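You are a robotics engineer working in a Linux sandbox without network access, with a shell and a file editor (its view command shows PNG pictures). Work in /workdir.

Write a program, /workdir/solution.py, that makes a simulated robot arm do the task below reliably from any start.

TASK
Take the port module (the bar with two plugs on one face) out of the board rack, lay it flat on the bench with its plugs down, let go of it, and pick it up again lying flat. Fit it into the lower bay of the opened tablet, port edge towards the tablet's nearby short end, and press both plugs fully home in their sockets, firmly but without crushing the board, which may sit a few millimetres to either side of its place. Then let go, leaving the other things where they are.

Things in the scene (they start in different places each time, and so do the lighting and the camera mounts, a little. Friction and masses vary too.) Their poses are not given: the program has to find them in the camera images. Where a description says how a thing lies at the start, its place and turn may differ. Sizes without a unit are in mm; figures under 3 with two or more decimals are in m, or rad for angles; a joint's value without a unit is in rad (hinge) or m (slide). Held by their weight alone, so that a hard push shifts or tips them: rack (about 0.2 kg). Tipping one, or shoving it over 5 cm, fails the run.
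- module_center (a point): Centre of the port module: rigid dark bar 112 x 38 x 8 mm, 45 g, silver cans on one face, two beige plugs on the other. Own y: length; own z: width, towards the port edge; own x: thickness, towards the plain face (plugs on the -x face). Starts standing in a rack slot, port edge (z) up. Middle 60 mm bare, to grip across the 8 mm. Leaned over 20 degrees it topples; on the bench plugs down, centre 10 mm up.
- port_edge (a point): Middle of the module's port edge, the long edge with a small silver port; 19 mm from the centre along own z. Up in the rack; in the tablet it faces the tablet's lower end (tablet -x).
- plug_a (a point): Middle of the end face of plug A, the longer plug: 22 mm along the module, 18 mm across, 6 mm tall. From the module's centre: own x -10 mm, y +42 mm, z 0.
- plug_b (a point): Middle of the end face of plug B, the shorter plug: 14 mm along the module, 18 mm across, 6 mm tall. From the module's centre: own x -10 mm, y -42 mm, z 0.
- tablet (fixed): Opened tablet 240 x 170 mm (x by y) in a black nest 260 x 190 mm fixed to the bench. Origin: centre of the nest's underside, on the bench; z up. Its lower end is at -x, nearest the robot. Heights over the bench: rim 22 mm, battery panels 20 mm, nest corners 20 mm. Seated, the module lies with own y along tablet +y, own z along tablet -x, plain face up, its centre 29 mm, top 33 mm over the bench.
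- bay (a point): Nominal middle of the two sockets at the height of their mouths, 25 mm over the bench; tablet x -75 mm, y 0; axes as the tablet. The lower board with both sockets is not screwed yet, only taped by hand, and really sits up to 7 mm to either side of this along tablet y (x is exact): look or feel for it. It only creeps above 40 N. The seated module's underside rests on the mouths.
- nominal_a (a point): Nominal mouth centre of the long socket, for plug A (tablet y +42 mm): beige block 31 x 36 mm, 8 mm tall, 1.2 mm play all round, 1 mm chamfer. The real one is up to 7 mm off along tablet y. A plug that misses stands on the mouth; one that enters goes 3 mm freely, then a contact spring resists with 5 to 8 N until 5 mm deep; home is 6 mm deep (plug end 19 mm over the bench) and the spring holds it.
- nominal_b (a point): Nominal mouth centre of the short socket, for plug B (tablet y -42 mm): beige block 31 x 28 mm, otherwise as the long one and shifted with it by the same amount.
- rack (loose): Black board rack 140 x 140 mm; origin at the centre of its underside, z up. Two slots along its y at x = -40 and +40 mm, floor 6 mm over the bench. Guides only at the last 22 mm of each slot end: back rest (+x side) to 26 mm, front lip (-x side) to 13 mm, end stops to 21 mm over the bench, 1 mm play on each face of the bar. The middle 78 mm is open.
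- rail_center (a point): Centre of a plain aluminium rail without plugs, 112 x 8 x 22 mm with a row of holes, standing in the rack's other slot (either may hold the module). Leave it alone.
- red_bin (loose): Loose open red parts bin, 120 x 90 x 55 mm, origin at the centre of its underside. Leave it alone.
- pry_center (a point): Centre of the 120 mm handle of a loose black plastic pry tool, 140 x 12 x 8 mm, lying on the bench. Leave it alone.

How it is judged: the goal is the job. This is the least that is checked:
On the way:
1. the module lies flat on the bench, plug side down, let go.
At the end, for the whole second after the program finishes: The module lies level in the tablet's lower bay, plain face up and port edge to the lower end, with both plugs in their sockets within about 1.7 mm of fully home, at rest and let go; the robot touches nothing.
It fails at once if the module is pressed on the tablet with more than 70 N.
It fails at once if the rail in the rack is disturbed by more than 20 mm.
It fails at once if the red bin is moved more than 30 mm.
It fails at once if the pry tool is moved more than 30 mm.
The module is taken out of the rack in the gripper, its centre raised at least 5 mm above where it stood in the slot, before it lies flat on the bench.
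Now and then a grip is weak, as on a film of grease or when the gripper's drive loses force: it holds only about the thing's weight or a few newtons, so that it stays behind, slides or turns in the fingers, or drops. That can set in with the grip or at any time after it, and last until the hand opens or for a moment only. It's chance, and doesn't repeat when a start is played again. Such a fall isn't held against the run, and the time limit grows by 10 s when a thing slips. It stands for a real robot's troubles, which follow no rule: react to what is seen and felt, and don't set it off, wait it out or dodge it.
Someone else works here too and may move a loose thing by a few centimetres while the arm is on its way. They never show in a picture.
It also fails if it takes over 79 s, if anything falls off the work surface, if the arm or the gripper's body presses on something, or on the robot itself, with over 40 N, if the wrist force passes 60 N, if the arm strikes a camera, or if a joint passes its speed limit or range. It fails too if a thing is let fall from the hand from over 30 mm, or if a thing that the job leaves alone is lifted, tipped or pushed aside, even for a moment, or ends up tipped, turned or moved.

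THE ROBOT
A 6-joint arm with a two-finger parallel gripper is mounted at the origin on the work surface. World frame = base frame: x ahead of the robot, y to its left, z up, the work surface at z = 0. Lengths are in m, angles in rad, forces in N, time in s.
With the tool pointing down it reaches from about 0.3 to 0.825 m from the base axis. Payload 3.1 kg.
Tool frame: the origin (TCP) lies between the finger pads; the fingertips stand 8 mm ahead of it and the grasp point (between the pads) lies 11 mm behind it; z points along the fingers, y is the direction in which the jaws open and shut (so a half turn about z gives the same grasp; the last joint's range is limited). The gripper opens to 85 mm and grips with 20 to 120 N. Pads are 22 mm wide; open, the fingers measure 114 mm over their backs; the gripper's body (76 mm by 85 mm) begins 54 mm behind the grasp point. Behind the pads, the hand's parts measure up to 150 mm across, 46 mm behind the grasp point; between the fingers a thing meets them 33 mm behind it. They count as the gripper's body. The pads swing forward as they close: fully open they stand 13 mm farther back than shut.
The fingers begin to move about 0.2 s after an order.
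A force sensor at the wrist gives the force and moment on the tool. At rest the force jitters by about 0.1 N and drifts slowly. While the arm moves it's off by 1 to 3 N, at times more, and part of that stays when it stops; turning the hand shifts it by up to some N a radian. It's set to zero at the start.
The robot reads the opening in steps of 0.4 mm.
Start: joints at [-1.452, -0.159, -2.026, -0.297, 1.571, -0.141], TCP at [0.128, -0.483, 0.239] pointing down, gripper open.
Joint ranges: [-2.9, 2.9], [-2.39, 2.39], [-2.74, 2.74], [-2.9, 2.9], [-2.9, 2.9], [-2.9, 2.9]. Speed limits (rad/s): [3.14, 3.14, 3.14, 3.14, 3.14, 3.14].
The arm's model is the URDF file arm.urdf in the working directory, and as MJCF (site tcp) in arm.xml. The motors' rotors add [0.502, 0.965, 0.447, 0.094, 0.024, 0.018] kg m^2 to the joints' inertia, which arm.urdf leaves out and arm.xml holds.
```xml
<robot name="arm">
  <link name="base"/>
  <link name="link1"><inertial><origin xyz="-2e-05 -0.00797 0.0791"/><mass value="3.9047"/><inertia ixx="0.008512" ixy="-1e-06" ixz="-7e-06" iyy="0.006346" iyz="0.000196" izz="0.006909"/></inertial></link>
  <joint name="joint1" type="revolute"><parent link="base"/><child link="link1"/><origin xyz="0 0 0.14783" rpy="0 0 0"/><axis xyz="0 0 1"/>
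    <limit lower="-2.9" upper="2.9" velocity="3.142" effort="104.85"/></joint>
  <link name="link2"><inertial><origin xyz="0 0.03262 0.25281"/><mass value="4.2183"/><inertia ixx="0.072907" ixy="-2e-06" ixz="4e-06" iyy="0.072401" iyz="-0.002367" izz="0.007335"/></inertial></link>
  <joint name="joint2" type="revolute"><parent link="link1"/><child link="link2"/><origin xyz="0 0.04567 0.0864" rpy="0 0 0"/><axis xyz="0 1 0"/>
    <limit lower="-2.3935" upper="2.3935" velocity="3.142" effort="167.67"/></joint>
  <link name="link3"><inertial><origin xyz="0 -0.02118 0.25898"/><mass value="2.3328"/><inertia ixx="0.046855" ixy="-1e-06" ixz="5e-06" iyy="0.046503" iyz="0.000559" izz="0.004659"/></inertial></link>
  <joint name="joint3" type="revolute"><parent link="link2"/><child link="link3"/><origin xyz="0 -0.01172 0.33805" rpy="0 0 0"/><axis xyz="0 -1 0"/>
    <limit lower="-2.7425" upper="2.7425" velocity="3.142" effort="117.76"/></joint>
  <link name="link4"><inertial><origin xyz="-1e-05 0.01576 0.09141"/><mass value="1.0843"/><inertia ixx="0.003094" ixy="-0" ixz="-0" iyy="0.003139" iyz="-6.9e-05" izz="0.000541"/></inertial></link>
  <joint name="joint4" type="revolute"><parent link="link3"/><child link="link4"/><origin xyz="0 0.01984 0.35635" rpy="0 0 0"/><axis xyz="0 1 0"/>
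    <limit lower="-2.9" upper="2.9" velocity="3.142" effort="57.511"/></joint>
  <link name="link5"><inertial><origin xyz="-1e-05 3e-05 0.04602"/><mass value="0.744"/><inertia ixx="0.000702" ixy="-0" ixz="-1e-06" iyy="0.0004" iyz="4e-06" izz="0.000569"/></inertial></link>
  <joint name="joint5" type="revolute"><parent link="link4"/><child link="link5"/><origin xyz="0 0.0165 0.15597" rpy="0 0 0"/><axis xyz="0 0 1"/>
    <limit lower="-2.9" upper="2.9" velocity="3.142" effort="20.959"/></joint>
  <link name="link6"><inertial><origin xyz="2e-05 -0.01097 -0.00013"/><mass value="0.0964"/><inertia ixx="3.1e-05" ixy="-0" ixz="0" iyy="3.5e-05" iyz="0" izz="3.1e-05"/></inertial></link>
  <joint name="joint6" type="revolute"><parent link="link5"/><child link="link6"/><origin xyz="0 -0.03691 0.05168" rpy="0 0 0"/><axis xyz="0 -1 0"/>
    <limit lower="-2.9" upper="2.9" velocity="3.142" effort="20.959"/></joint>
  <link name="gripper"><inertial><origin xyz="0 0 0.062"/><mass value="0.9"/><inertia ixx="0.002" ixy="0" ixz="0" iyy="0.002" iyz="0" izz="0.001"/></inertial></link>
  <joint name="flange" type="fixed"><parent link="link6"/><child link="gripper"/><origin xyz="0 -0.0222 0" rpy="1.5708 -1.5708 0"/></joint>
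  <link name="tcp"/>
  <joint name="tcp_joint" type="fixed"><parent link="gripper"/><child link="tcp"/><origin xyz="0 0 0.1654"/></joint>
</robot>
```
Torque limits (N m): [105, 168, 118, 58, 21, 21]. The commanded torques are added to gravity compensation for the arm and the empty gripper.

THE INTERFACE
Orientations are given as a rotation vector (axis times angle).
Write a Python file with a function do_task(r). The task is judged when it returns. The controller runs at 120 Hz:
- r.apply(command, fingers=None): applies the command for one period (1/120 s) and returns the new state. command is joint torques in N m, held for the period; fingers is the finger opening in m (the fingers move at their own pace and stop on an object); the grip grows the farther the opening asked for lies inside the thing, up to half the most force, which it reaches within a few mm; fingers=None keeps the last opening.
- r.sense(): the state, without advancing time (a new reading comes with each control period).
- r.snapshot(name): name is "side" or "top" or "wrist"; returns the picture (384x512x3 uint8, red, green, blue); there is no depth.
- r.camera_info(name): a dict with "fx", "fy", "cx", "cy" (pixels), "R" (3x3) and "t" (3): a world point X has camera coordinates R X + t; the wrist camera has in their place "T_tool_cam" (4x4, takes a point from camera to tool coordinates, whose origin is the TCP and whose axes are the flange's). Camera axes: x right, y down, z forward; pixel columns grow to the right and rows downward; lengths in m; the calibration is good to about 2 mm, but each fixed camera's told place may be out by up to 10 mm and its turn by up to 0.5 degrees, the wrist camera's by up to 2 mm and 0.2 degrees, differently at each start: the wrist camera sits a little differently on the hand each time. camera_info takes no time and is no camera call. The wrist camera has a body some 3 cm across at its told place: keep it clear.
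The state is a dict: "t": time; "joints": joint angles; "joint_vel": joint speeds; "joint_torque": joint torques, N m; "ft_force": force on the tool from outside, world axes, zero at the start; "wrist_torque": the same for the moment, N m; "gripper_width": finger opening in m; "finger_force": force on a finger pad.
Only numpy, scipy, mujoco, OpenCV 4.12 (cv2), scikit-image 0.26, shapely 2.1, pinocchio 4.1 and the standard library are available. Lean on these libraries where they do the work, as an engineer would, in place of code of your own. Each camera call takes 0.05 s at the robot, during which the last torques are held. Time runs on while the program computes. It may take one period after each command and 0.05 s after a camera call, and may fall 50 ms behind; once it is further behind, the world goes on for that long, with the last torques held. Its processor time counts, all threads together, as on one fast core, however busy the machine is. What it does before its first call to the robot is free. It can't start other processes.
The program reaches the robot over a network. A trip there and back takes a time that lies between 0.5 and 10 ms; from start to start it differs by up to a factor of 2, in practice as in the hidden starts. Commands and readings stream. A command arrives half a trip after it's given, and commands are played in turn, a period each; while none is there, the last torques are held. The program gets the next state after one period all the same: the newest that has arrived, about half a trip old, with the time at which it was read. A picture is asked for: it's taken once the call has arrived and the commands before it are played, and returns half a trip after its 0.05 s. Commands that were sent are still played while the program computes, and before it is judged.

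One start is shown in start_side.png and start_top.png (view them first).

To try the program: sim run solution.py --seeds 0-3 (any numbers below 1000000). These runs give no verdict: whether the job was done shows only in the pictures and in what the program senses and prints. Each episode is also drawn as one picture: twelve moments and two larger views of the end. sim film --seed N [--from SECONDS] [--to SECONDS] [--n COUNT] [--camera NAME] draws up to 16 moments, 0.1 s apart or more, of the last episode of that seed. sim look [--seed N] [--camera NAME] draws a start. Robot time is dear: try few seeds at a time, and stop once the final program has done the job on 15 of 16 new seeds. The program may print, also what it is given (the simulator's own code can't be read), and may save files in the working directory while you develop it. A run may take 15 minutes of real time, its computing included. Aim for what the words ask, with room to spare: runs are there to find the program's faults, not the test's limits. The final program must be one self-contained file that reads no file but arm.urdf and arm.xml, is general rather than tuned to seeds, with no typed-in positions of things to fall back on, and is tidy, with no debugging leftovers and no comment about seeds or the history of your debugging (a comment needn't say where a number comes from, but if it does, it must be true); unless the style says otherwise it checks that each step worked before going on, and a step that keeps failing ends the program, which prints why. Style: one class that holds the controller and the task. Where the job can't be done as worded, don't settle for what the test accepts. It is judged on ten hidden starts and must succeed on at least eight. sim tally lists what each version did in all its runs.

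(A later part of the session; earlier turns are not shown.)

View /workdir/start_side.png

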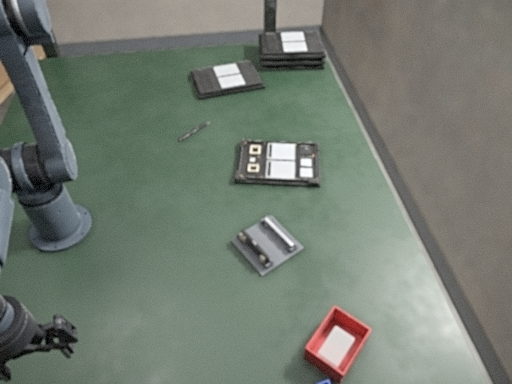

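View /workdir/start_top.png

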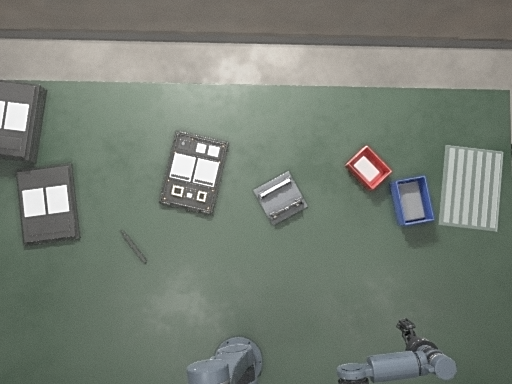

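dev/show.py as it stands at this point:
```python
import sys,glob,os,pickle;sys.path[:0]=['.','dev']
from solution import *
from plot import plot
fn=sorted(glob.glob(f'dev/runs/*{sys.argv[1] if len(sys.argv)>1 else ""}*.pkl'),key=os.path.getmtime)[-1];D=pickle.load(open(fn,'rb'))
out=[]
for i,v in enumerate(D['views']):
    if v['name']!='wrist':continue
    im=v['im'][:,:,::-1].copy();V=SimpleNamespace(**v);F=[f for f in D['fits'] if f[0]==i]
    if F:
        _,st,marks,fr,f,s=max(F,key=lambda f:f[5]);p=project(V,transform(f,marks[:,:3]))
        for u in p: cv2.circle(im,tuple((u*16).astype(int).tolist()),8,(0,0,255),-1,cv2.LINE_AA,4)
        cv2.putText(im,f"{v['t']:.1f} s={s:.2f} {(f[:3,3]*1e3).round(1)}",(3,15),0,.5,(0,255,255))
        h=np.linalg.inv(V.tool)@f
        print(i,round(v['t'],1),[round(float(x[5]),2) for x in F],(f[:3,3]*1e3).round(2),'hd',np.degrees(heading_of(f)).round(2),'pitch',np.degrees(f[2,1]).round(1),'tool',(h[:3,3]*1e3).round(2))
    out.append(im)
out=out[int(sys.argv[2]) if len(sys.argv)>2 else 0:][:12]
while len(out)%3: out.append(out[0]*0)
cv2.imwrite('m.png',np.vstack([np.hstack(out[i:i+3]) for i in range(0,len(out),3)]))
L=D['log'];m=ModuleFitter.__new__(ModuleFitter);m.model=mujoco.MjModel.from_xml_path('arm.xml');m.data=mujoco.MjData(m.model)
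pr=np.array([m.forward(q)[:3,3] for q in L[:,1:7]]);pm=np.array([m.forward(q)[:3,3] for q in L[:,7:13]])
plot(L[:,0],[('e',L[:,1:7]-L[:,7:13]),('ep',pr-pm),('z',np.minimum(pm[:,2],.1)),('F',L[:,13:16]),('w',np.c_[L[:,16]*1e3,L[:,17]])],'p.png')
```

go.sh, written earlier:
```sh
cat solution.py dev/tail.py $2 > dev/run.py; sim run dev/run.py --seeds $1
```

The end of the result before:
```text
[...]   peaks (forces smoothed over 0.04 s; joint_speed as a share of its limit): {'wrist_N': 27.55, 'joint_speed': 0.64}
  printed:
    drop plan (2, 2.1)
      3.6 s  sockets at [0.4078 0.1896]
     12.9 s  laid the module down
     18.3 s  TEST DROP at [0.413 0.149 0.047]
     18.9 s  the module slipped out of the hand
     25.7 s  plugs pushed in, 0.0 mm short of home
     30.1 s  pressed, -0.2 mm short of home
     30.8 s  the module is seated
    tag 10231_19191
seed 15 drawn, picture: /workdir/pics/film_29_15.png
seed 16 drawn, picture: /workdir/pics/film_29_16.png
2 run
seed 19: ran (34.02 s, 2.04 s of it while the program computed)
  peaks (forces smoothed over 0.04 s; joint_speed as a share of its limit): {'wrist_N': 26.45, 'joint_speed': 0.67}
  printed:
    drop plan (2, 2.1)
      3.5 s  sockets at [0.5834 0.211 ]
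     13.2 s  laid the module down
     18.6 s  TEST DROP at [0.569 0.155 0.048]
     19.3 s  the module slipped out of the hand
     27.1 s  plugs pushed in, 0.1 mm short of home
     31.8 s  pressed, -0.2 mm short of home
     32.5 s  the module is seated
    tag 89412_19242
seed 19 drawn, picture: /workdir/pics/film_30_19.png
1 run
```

```bash
cd /workdir; mv dev/runs/* dev/old; bash dev/go.sh 100-107 | grep -v drawn; sim film --seed 100 --from 10.0 --to 13.5 --n 16 --camera wrist
```

```text
seed 100: ran (27.37 s, 1.14 s of it while the program computed)
  peaks (forces smoothed over 0.04 s; joint_speed as a share of its limit): {'wrist_N': 26.9, 'joint_speed': 0.65}
  printed:
      3.8 s  sockets at [0.4747 0.2104]
     12.9 s  laid the module down
     20.6 s  plugs pushed in, -0.1 mm short of home
     25.1 s  pressed, -0.2 mm short of home
     25.8 s  the module is seated
    tag 76323_19281
seed 101: ran (28.63 s, 1.12 s of it while the program computed)
  peaks (forces smoothed over 0.04 s; joint_speed as a share of its limit): {'wrist_N': 26.45, 'joint_speed': 0.62}
  printed:
      3.4 s  sockets at [0.5849 0.1054]
     12.8 s  laid the module down
     21.7 s  plugs pushed in, -0.2 mm short of home
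     26.3 s  pressed, -0.2 mm short of home
     27.1 s  the module is seated
    tag 01226_19283
seed 102: ran (46.48 s, 4.23 s of it while the program computed)
  peaks (forces smoothed over 0.04 s; joint_speed as a share of its limit): {'wrist_N': 25.73, 'joint_speed': 0.66}
  printed:
      4.1 s  sockets at [0.6085 0.1118]
      8.4 s  the module is not where it was
     16.2 s  the module is not where it was
     24.5 s  laid the module down
     33.6 s  the plugs stand on the mouths
     35.7 s  the plugs stand on the mouths
     39.7 s  plugs pushed in, 0.3 mm short of home
     44.2 s  pressed, -0.2 mm short of home
     44.9 s  the module is seated
    tag 99069_19302
seed 103: ran (29.37 s, 1.12 s of it while the program computed)
  peaks (forces smoothed over 0.04 s; joint_speed as a share of its limit): {'wrist_N': 26.77, 'joint_speed': 0.66}
  printed:
      4.3 s  sockets at [0.4462 0.0938]
     13.2 s  laid the module down
     22.6 s  plugs pushed in, -0.3 mm short of home
     27.1 s  pressed, -0.3 mm short of home
     27.8 s  the module is seated
    tag 11143_19282
seed 104: ran (27.22 s, 1.13 s of it while the program computed)
  peaks (forces smoothed over 0.04 s; joint_speed as a share of its limit): {'wrist_N': 26.17, 'joint_speed': 0.65}
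  printed:
      3.5 s  sockets at [0.518  0.1862]
     12.9 s  laid the module down
     20.5 s  plugs pushed in, -0.1 mm short of home
     25.0 s  pressed, -0.2 mm short of home
     25.7 s  the module is seated
    tag 83677_19311
seed 105: stopped at 79.00 s: out of time (79.0 s, 3.92 s of it while the program computed)
  peaks (forces smoothed over 0.04 s; joint_speed as a share of its limit): {'wrist_N': 16.5, 'joint_speed': 0.67}
  printed:
      4.1 s  sockets at [0.5212 0.2328]
     13.5 s  laid the module down
     21.7 s  the plugs stand on the mouths
     23.9 s  the plugs stand on the mouths
     26.3 s  the plugs stand on the mouths
     29.9 s  the plugs stand on the mouths
     33.5 s  the plugs stand on the mouths
     46.9 s  the plugs stand on the mouths
     49.7 s  the plugs stand on the mouths
     53.2 s  the plugs stand on the mouths
     56.6 s  the plugs stand on the mouths
     59.2 s  the plugs stand on the mouths
     72.9 s  the plugs stand on the mouths
     75.5 s  the plugs stand on the mouths
     77.7 s  the plugs stand on the mouths
seed 106: ran (34.51 s, 1.45 s of it while the program computed)
  peaks (forces smoothed over 0.04 s; joint_speed as a share of its limit): {'wrist_N': 26.7, 'joint_speed': 0.71}
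  printed:
      3.4 s  sockets at [0.493  0.2222]
     12.5 s  laid the module down
     16.6 s  the module has shifted in the fingers
     27.8 s  plugs pushed in, -0.1 mm short of home
     32.3 s  pressed, -0.2 mm short of home
     33.0 s  the module is seated
    tag 13516_19326
seed 107: ran (27.7 s, 1.1 s of it while the program computed)
  peaks (forces smoothed over 0.04 s; joint_speed as a share of its limit): {'wrist_N': 26.32, 'joint_speed': 0.67}
  printed:
      3.5 s  sockets at [0.542  0.2566]
     13.3 s  laid the module down
     21.0 s  plugs pushed in, -0.3 mm short of home
     25.5 s  pressed, -0.2 mm short of home
     26.2 s  the module is seated
    tag 70056_19332
8 run
picture: /workdir/pics/part_1_100.png
```

```bash
cd /workdir; python dev/show.py 13516; cp m.png m3.png; python dev/show.py 99069; sim film --seed 105 --from 18 --to 34 --n 16 --camera wrist
```

View /workdir/pics/part_1_100.png

View /workdir/m.png

View /workdir/p.png

```text
1 3.4 [1.0] [492.98 222.16  26.49] hd -0.89 pitch 0.0 tool [43.8  -1.93 53.64]
2 4.9 [1.0, 1.0, 0.64, 0.21, 0.34] [ 643.17 -122.29   25.4 ] hd -11.63 pitch 0.0 tool [40.25 -2.41 75.86]
3 5.7 [1.0] [ 643.26 -122.44   24.88] hd -11.57 pitch -0.1 tool [-0.16 -0.98 45.44]
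4 8.0 [0.89] [ 644.33 -122.89   59.54] hd -11.6 pitch -0.2 tool [-0.48  1.14 12.92]
5 13.5 [1.0, 1.0, 0.51, 0.42, 0.5] [424.77 -30.9    9.81] hd -93.83 pitch -0.2 tool [35.1   7.62 76.73]
6 14.5 [1.0] [424.75 -31.     9.95] hd -93.83 pitch -0.1 tool [-0.76 -0.93 30.55]
7 16.6 [0.74, 0.23, 0.26, 0.33, 0.29, 0.23, 0.39, 0.35, 0.33, 0.36, 0.19, 0.76, 0.4, 0.55, 0.4, 0.57, 0.46, 1.0, 0.65, 0.44, 0.39, 0.48, 0.31, 1.0, 1.0, 0.51] [424.42 -32.71  41.16] hd -93.84 pitch -0.8 tool [-0.19  1.24  5.97]
8 21.7 [1.0, 1.0, 0.62, 0.62, 0.12, 0.15] [463.82  54.93   9.63] hd -93.79 pitch -0.4 tool [39.75  1.63 75.9 ]
9 22.8 [1.0] [463.86  54.87   9.88] hd -93.81 pitch -0.1 tool [-0.55  1.47 30.74]
10 24.8 [1.0] [463.77  54.39  46.64] hd -93.73 pitch -0.2 tool [-0.07  1.27  0.6 ]
11 26.4 [1.0] [494.36 222.68  47.01] hd -0.47 pitch -0.0 tool [0.03 1.28 0.57]
12 29.3 [1.0, 0.64, 0.24, 0.4] [494.06 222.04  29.19] hd -0.84 pitch 0.1 tool [35.48  1.05 76.15]
13 33.0 [1.0, 0.62, 0.37, 0.48] [494.17 221.99  28.64] hd -0.94 pitch -0.3 tool [35.76  1.1  75.91]
1 3.4 [1.0] [608.56 111.82  23.81] hd -5.02 pitch 0.0 tool [ 26.51 -10.    55.92]
2 4.1 [1.0] [608.54 111.79  23.96] hd -5.01 pitch 0.0 tool [40.76 -1.11 56.48]
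3 5.5 [0.76, 0.76, 0.6, 0.4, 0.37, 0.0, 0.0, 0.0, 0.08, 0.0, 0.0, 0.0, 0.0, 0.26, 0.0, 0.14, 0.0, 0.33, 0.25, 0.3, 0.0] [ 642.29 -176.47   38.28] hd -155.95 pitch 0.2 tool [38.96 50.62 60.68]
4 7.0 [0.53, 0.55, 0.55, 0.29, 0.25, 0.29, 0.0] [ 665.29 -178.78   22.38] hd 24.03 pitch -0.0 tool [23.13 20.34 89.43]
5 8.4 [0.27] [ 641.59 -176.79   38.34] hd -156.01 pitch 0.2 tool [-2.74 -2.49 44.44]
6 9.4 [0.5, 0.66, 0.34, 0.15, 0.25, 0.17, 0.32, 0.14, 0.2, 0.26, 0.0, 0.24, 0.32, 0.14, 0.13, 0.0, 0.0, 0.0, 0.2] [ 648.24 -173.38   38.73] hd -155.63 pitch -1.7 tool [34.95  6.12 73.6 ]
7 11.4 [0.63, 1.0, 1.0, 0.41, 0.37] [ 585.35 -209.72   25.68] hd 24.44 pitch -0.3 tool [  3.6  -64.29 195.69]
8 12.8 [0.76, 0.38, 0.12, 0.23, 0.07, 0.08, 0.12, 0.18, 0.08, 0.13, 0.13, 0.19, 0.1, 0.5, 0.36, 0.36, 0.0] [ 589.55 -206.27   27.29] hd 29.07 pitch 1.0 tool [36.67  5.56 71.57]
9 16.2 [0.42] [ 589.37 -209.72   29.41] hd 30.22 pitch 1.1 tool [ 3.27  1.4  41.24]
10 17.0 [1.0, 1.0, 0.52, 0.55, 0.29, 1.0, 1.0] [ 583.73 -210.99   25.09] hd 24.25 pitch 0.2 tool [35.46  4.91 75.41]
11 17.8 [1.0] [ 583.65 -211.     25.18] hd 24.28 pitch 0.2 tool [-0.26  0.09 44.27]
12 20.0 [0.92] [ 583.01 -210.77   59.63] hd 24.29 pitch 0.6 tool [-0.4   0.77 12.76]
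13 25.4 [1.0, 1.0, 0.62, 0.62, 0.5, 0.49, 0.19] [461.37  44.27  10.04] hd 95.62 pitch 0.0 tool [36.03 -4.91 74.18]
14 26.4 [1.0] [461.57  44.31  10.41] hd 95.62 pitch -0.0 tool [-0.45 -1.08 30.18]
15 28.5 [0.87, 0.44, 0.31, 0.51, 0.44, 0.37, 0.65, 0.48, 0.33, 0.64, 0.62, 0.71, 0.81, 0.87, 0.87, 0.38, 0.49, 0.27, 0.46, 0.35, 0.31, 0.23, 0.3, 0.39, 0.55, 0.42] [461.67  42.47  47.03] hd 95.61 pitch -0.2 tool [0.14 0.85 0.19]
16 30.5 [0.92] [607.84 110.62  47.28] hd -5.24 pitch -0.7 tool [0.38 0.8  0.22]
17 34.2 [0.93] [608.87 111.68  43.33] hd -4.99 pitch -0.6 tool [0.36 0.8  0.27]
18 36.3 [0.93] [609.04 113.3   43.3 ] hd -4.86 pitch -0.6 tool [0.36 0.8  0.28]
19 41.2 [1.0, 0.69, 0.36, 0.52] [607.79 110.9   28.92] hd -4.86 pitch 0.3 tool [36.39  0.09 73.81]
20 44.9 [1.0, 0.68, 0.36, 0.51] [608.07 110.95  28.58] hd -4.99 pitch 0.5 tool [35.44 -0.97 73.88]
picture: /workdir/pics/part_2_105.png
```

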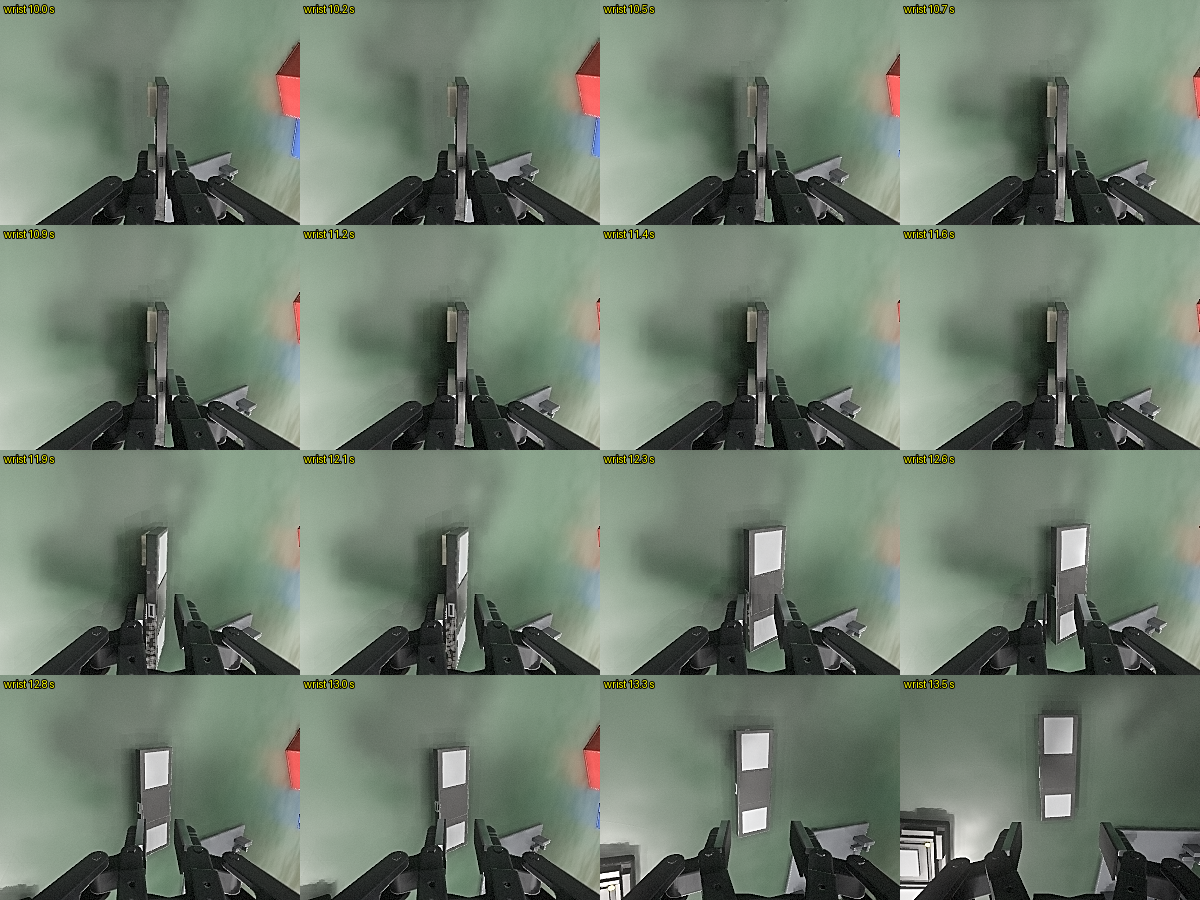

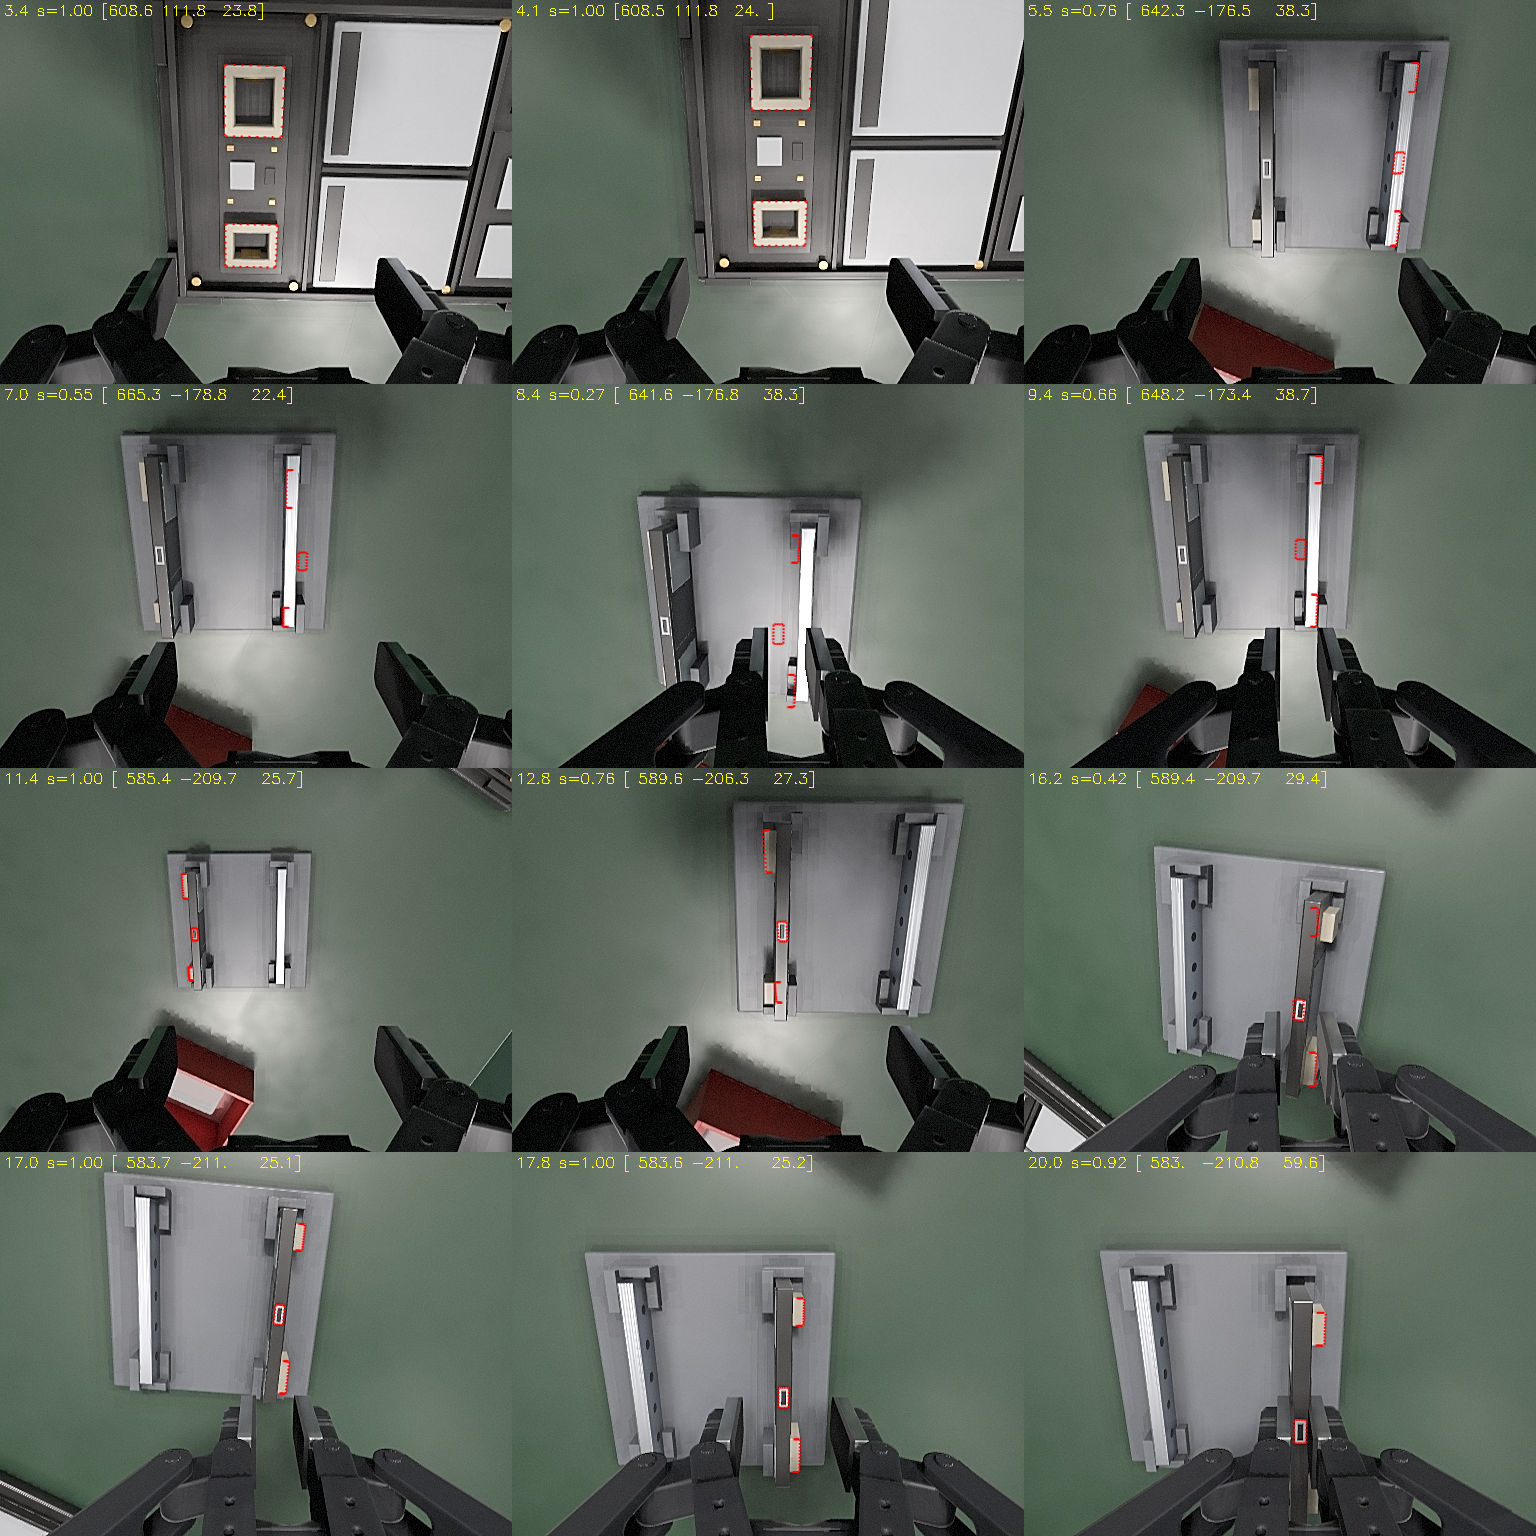

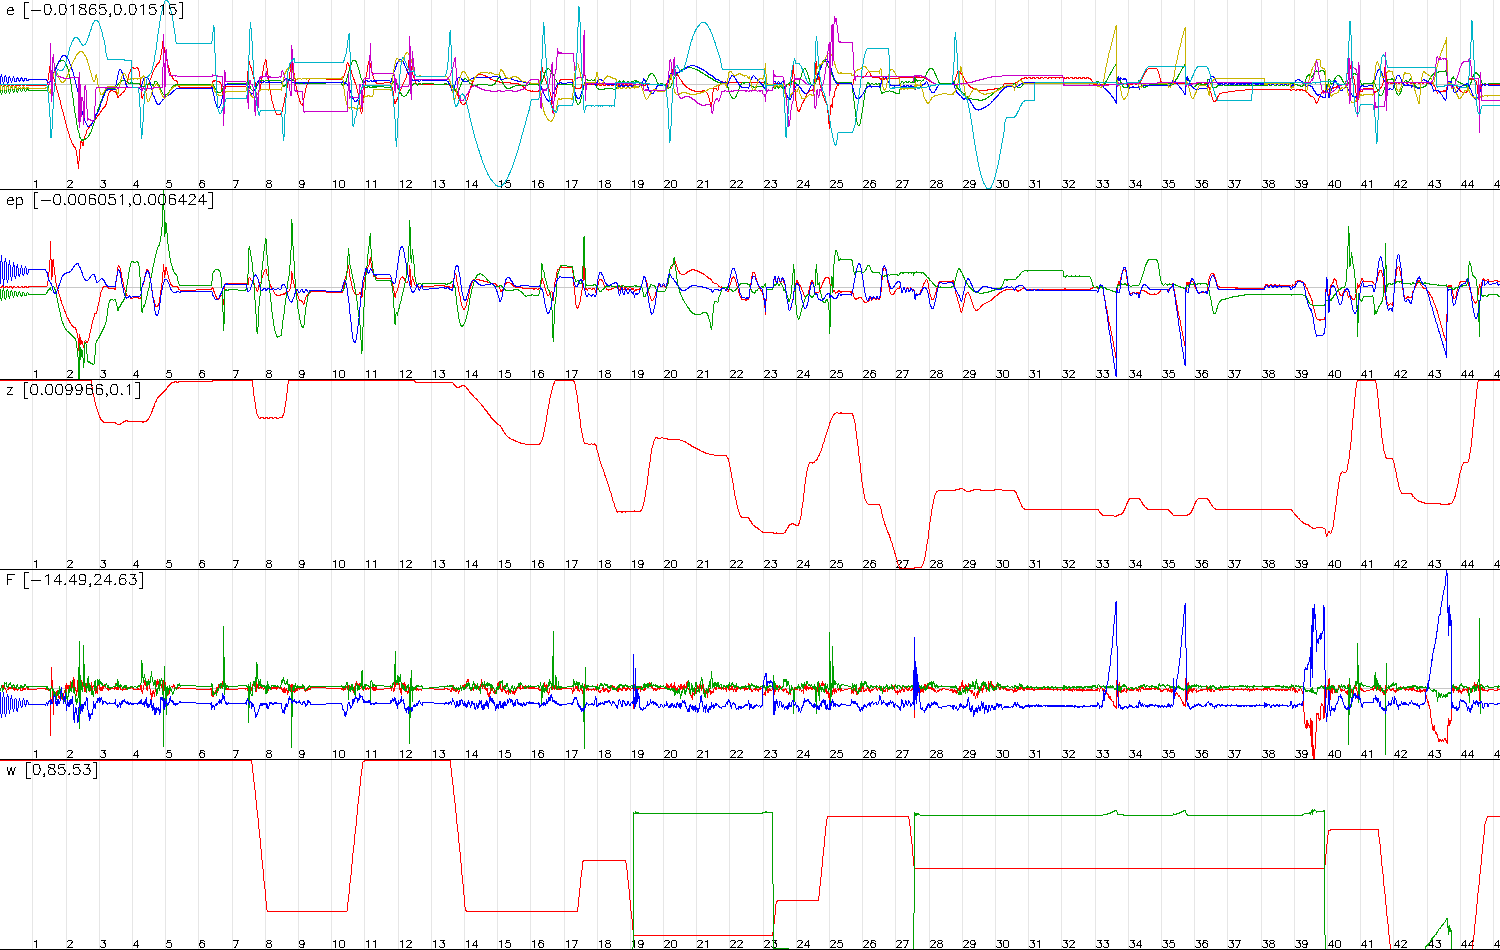

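View /workdir/pics/part_2_105.png

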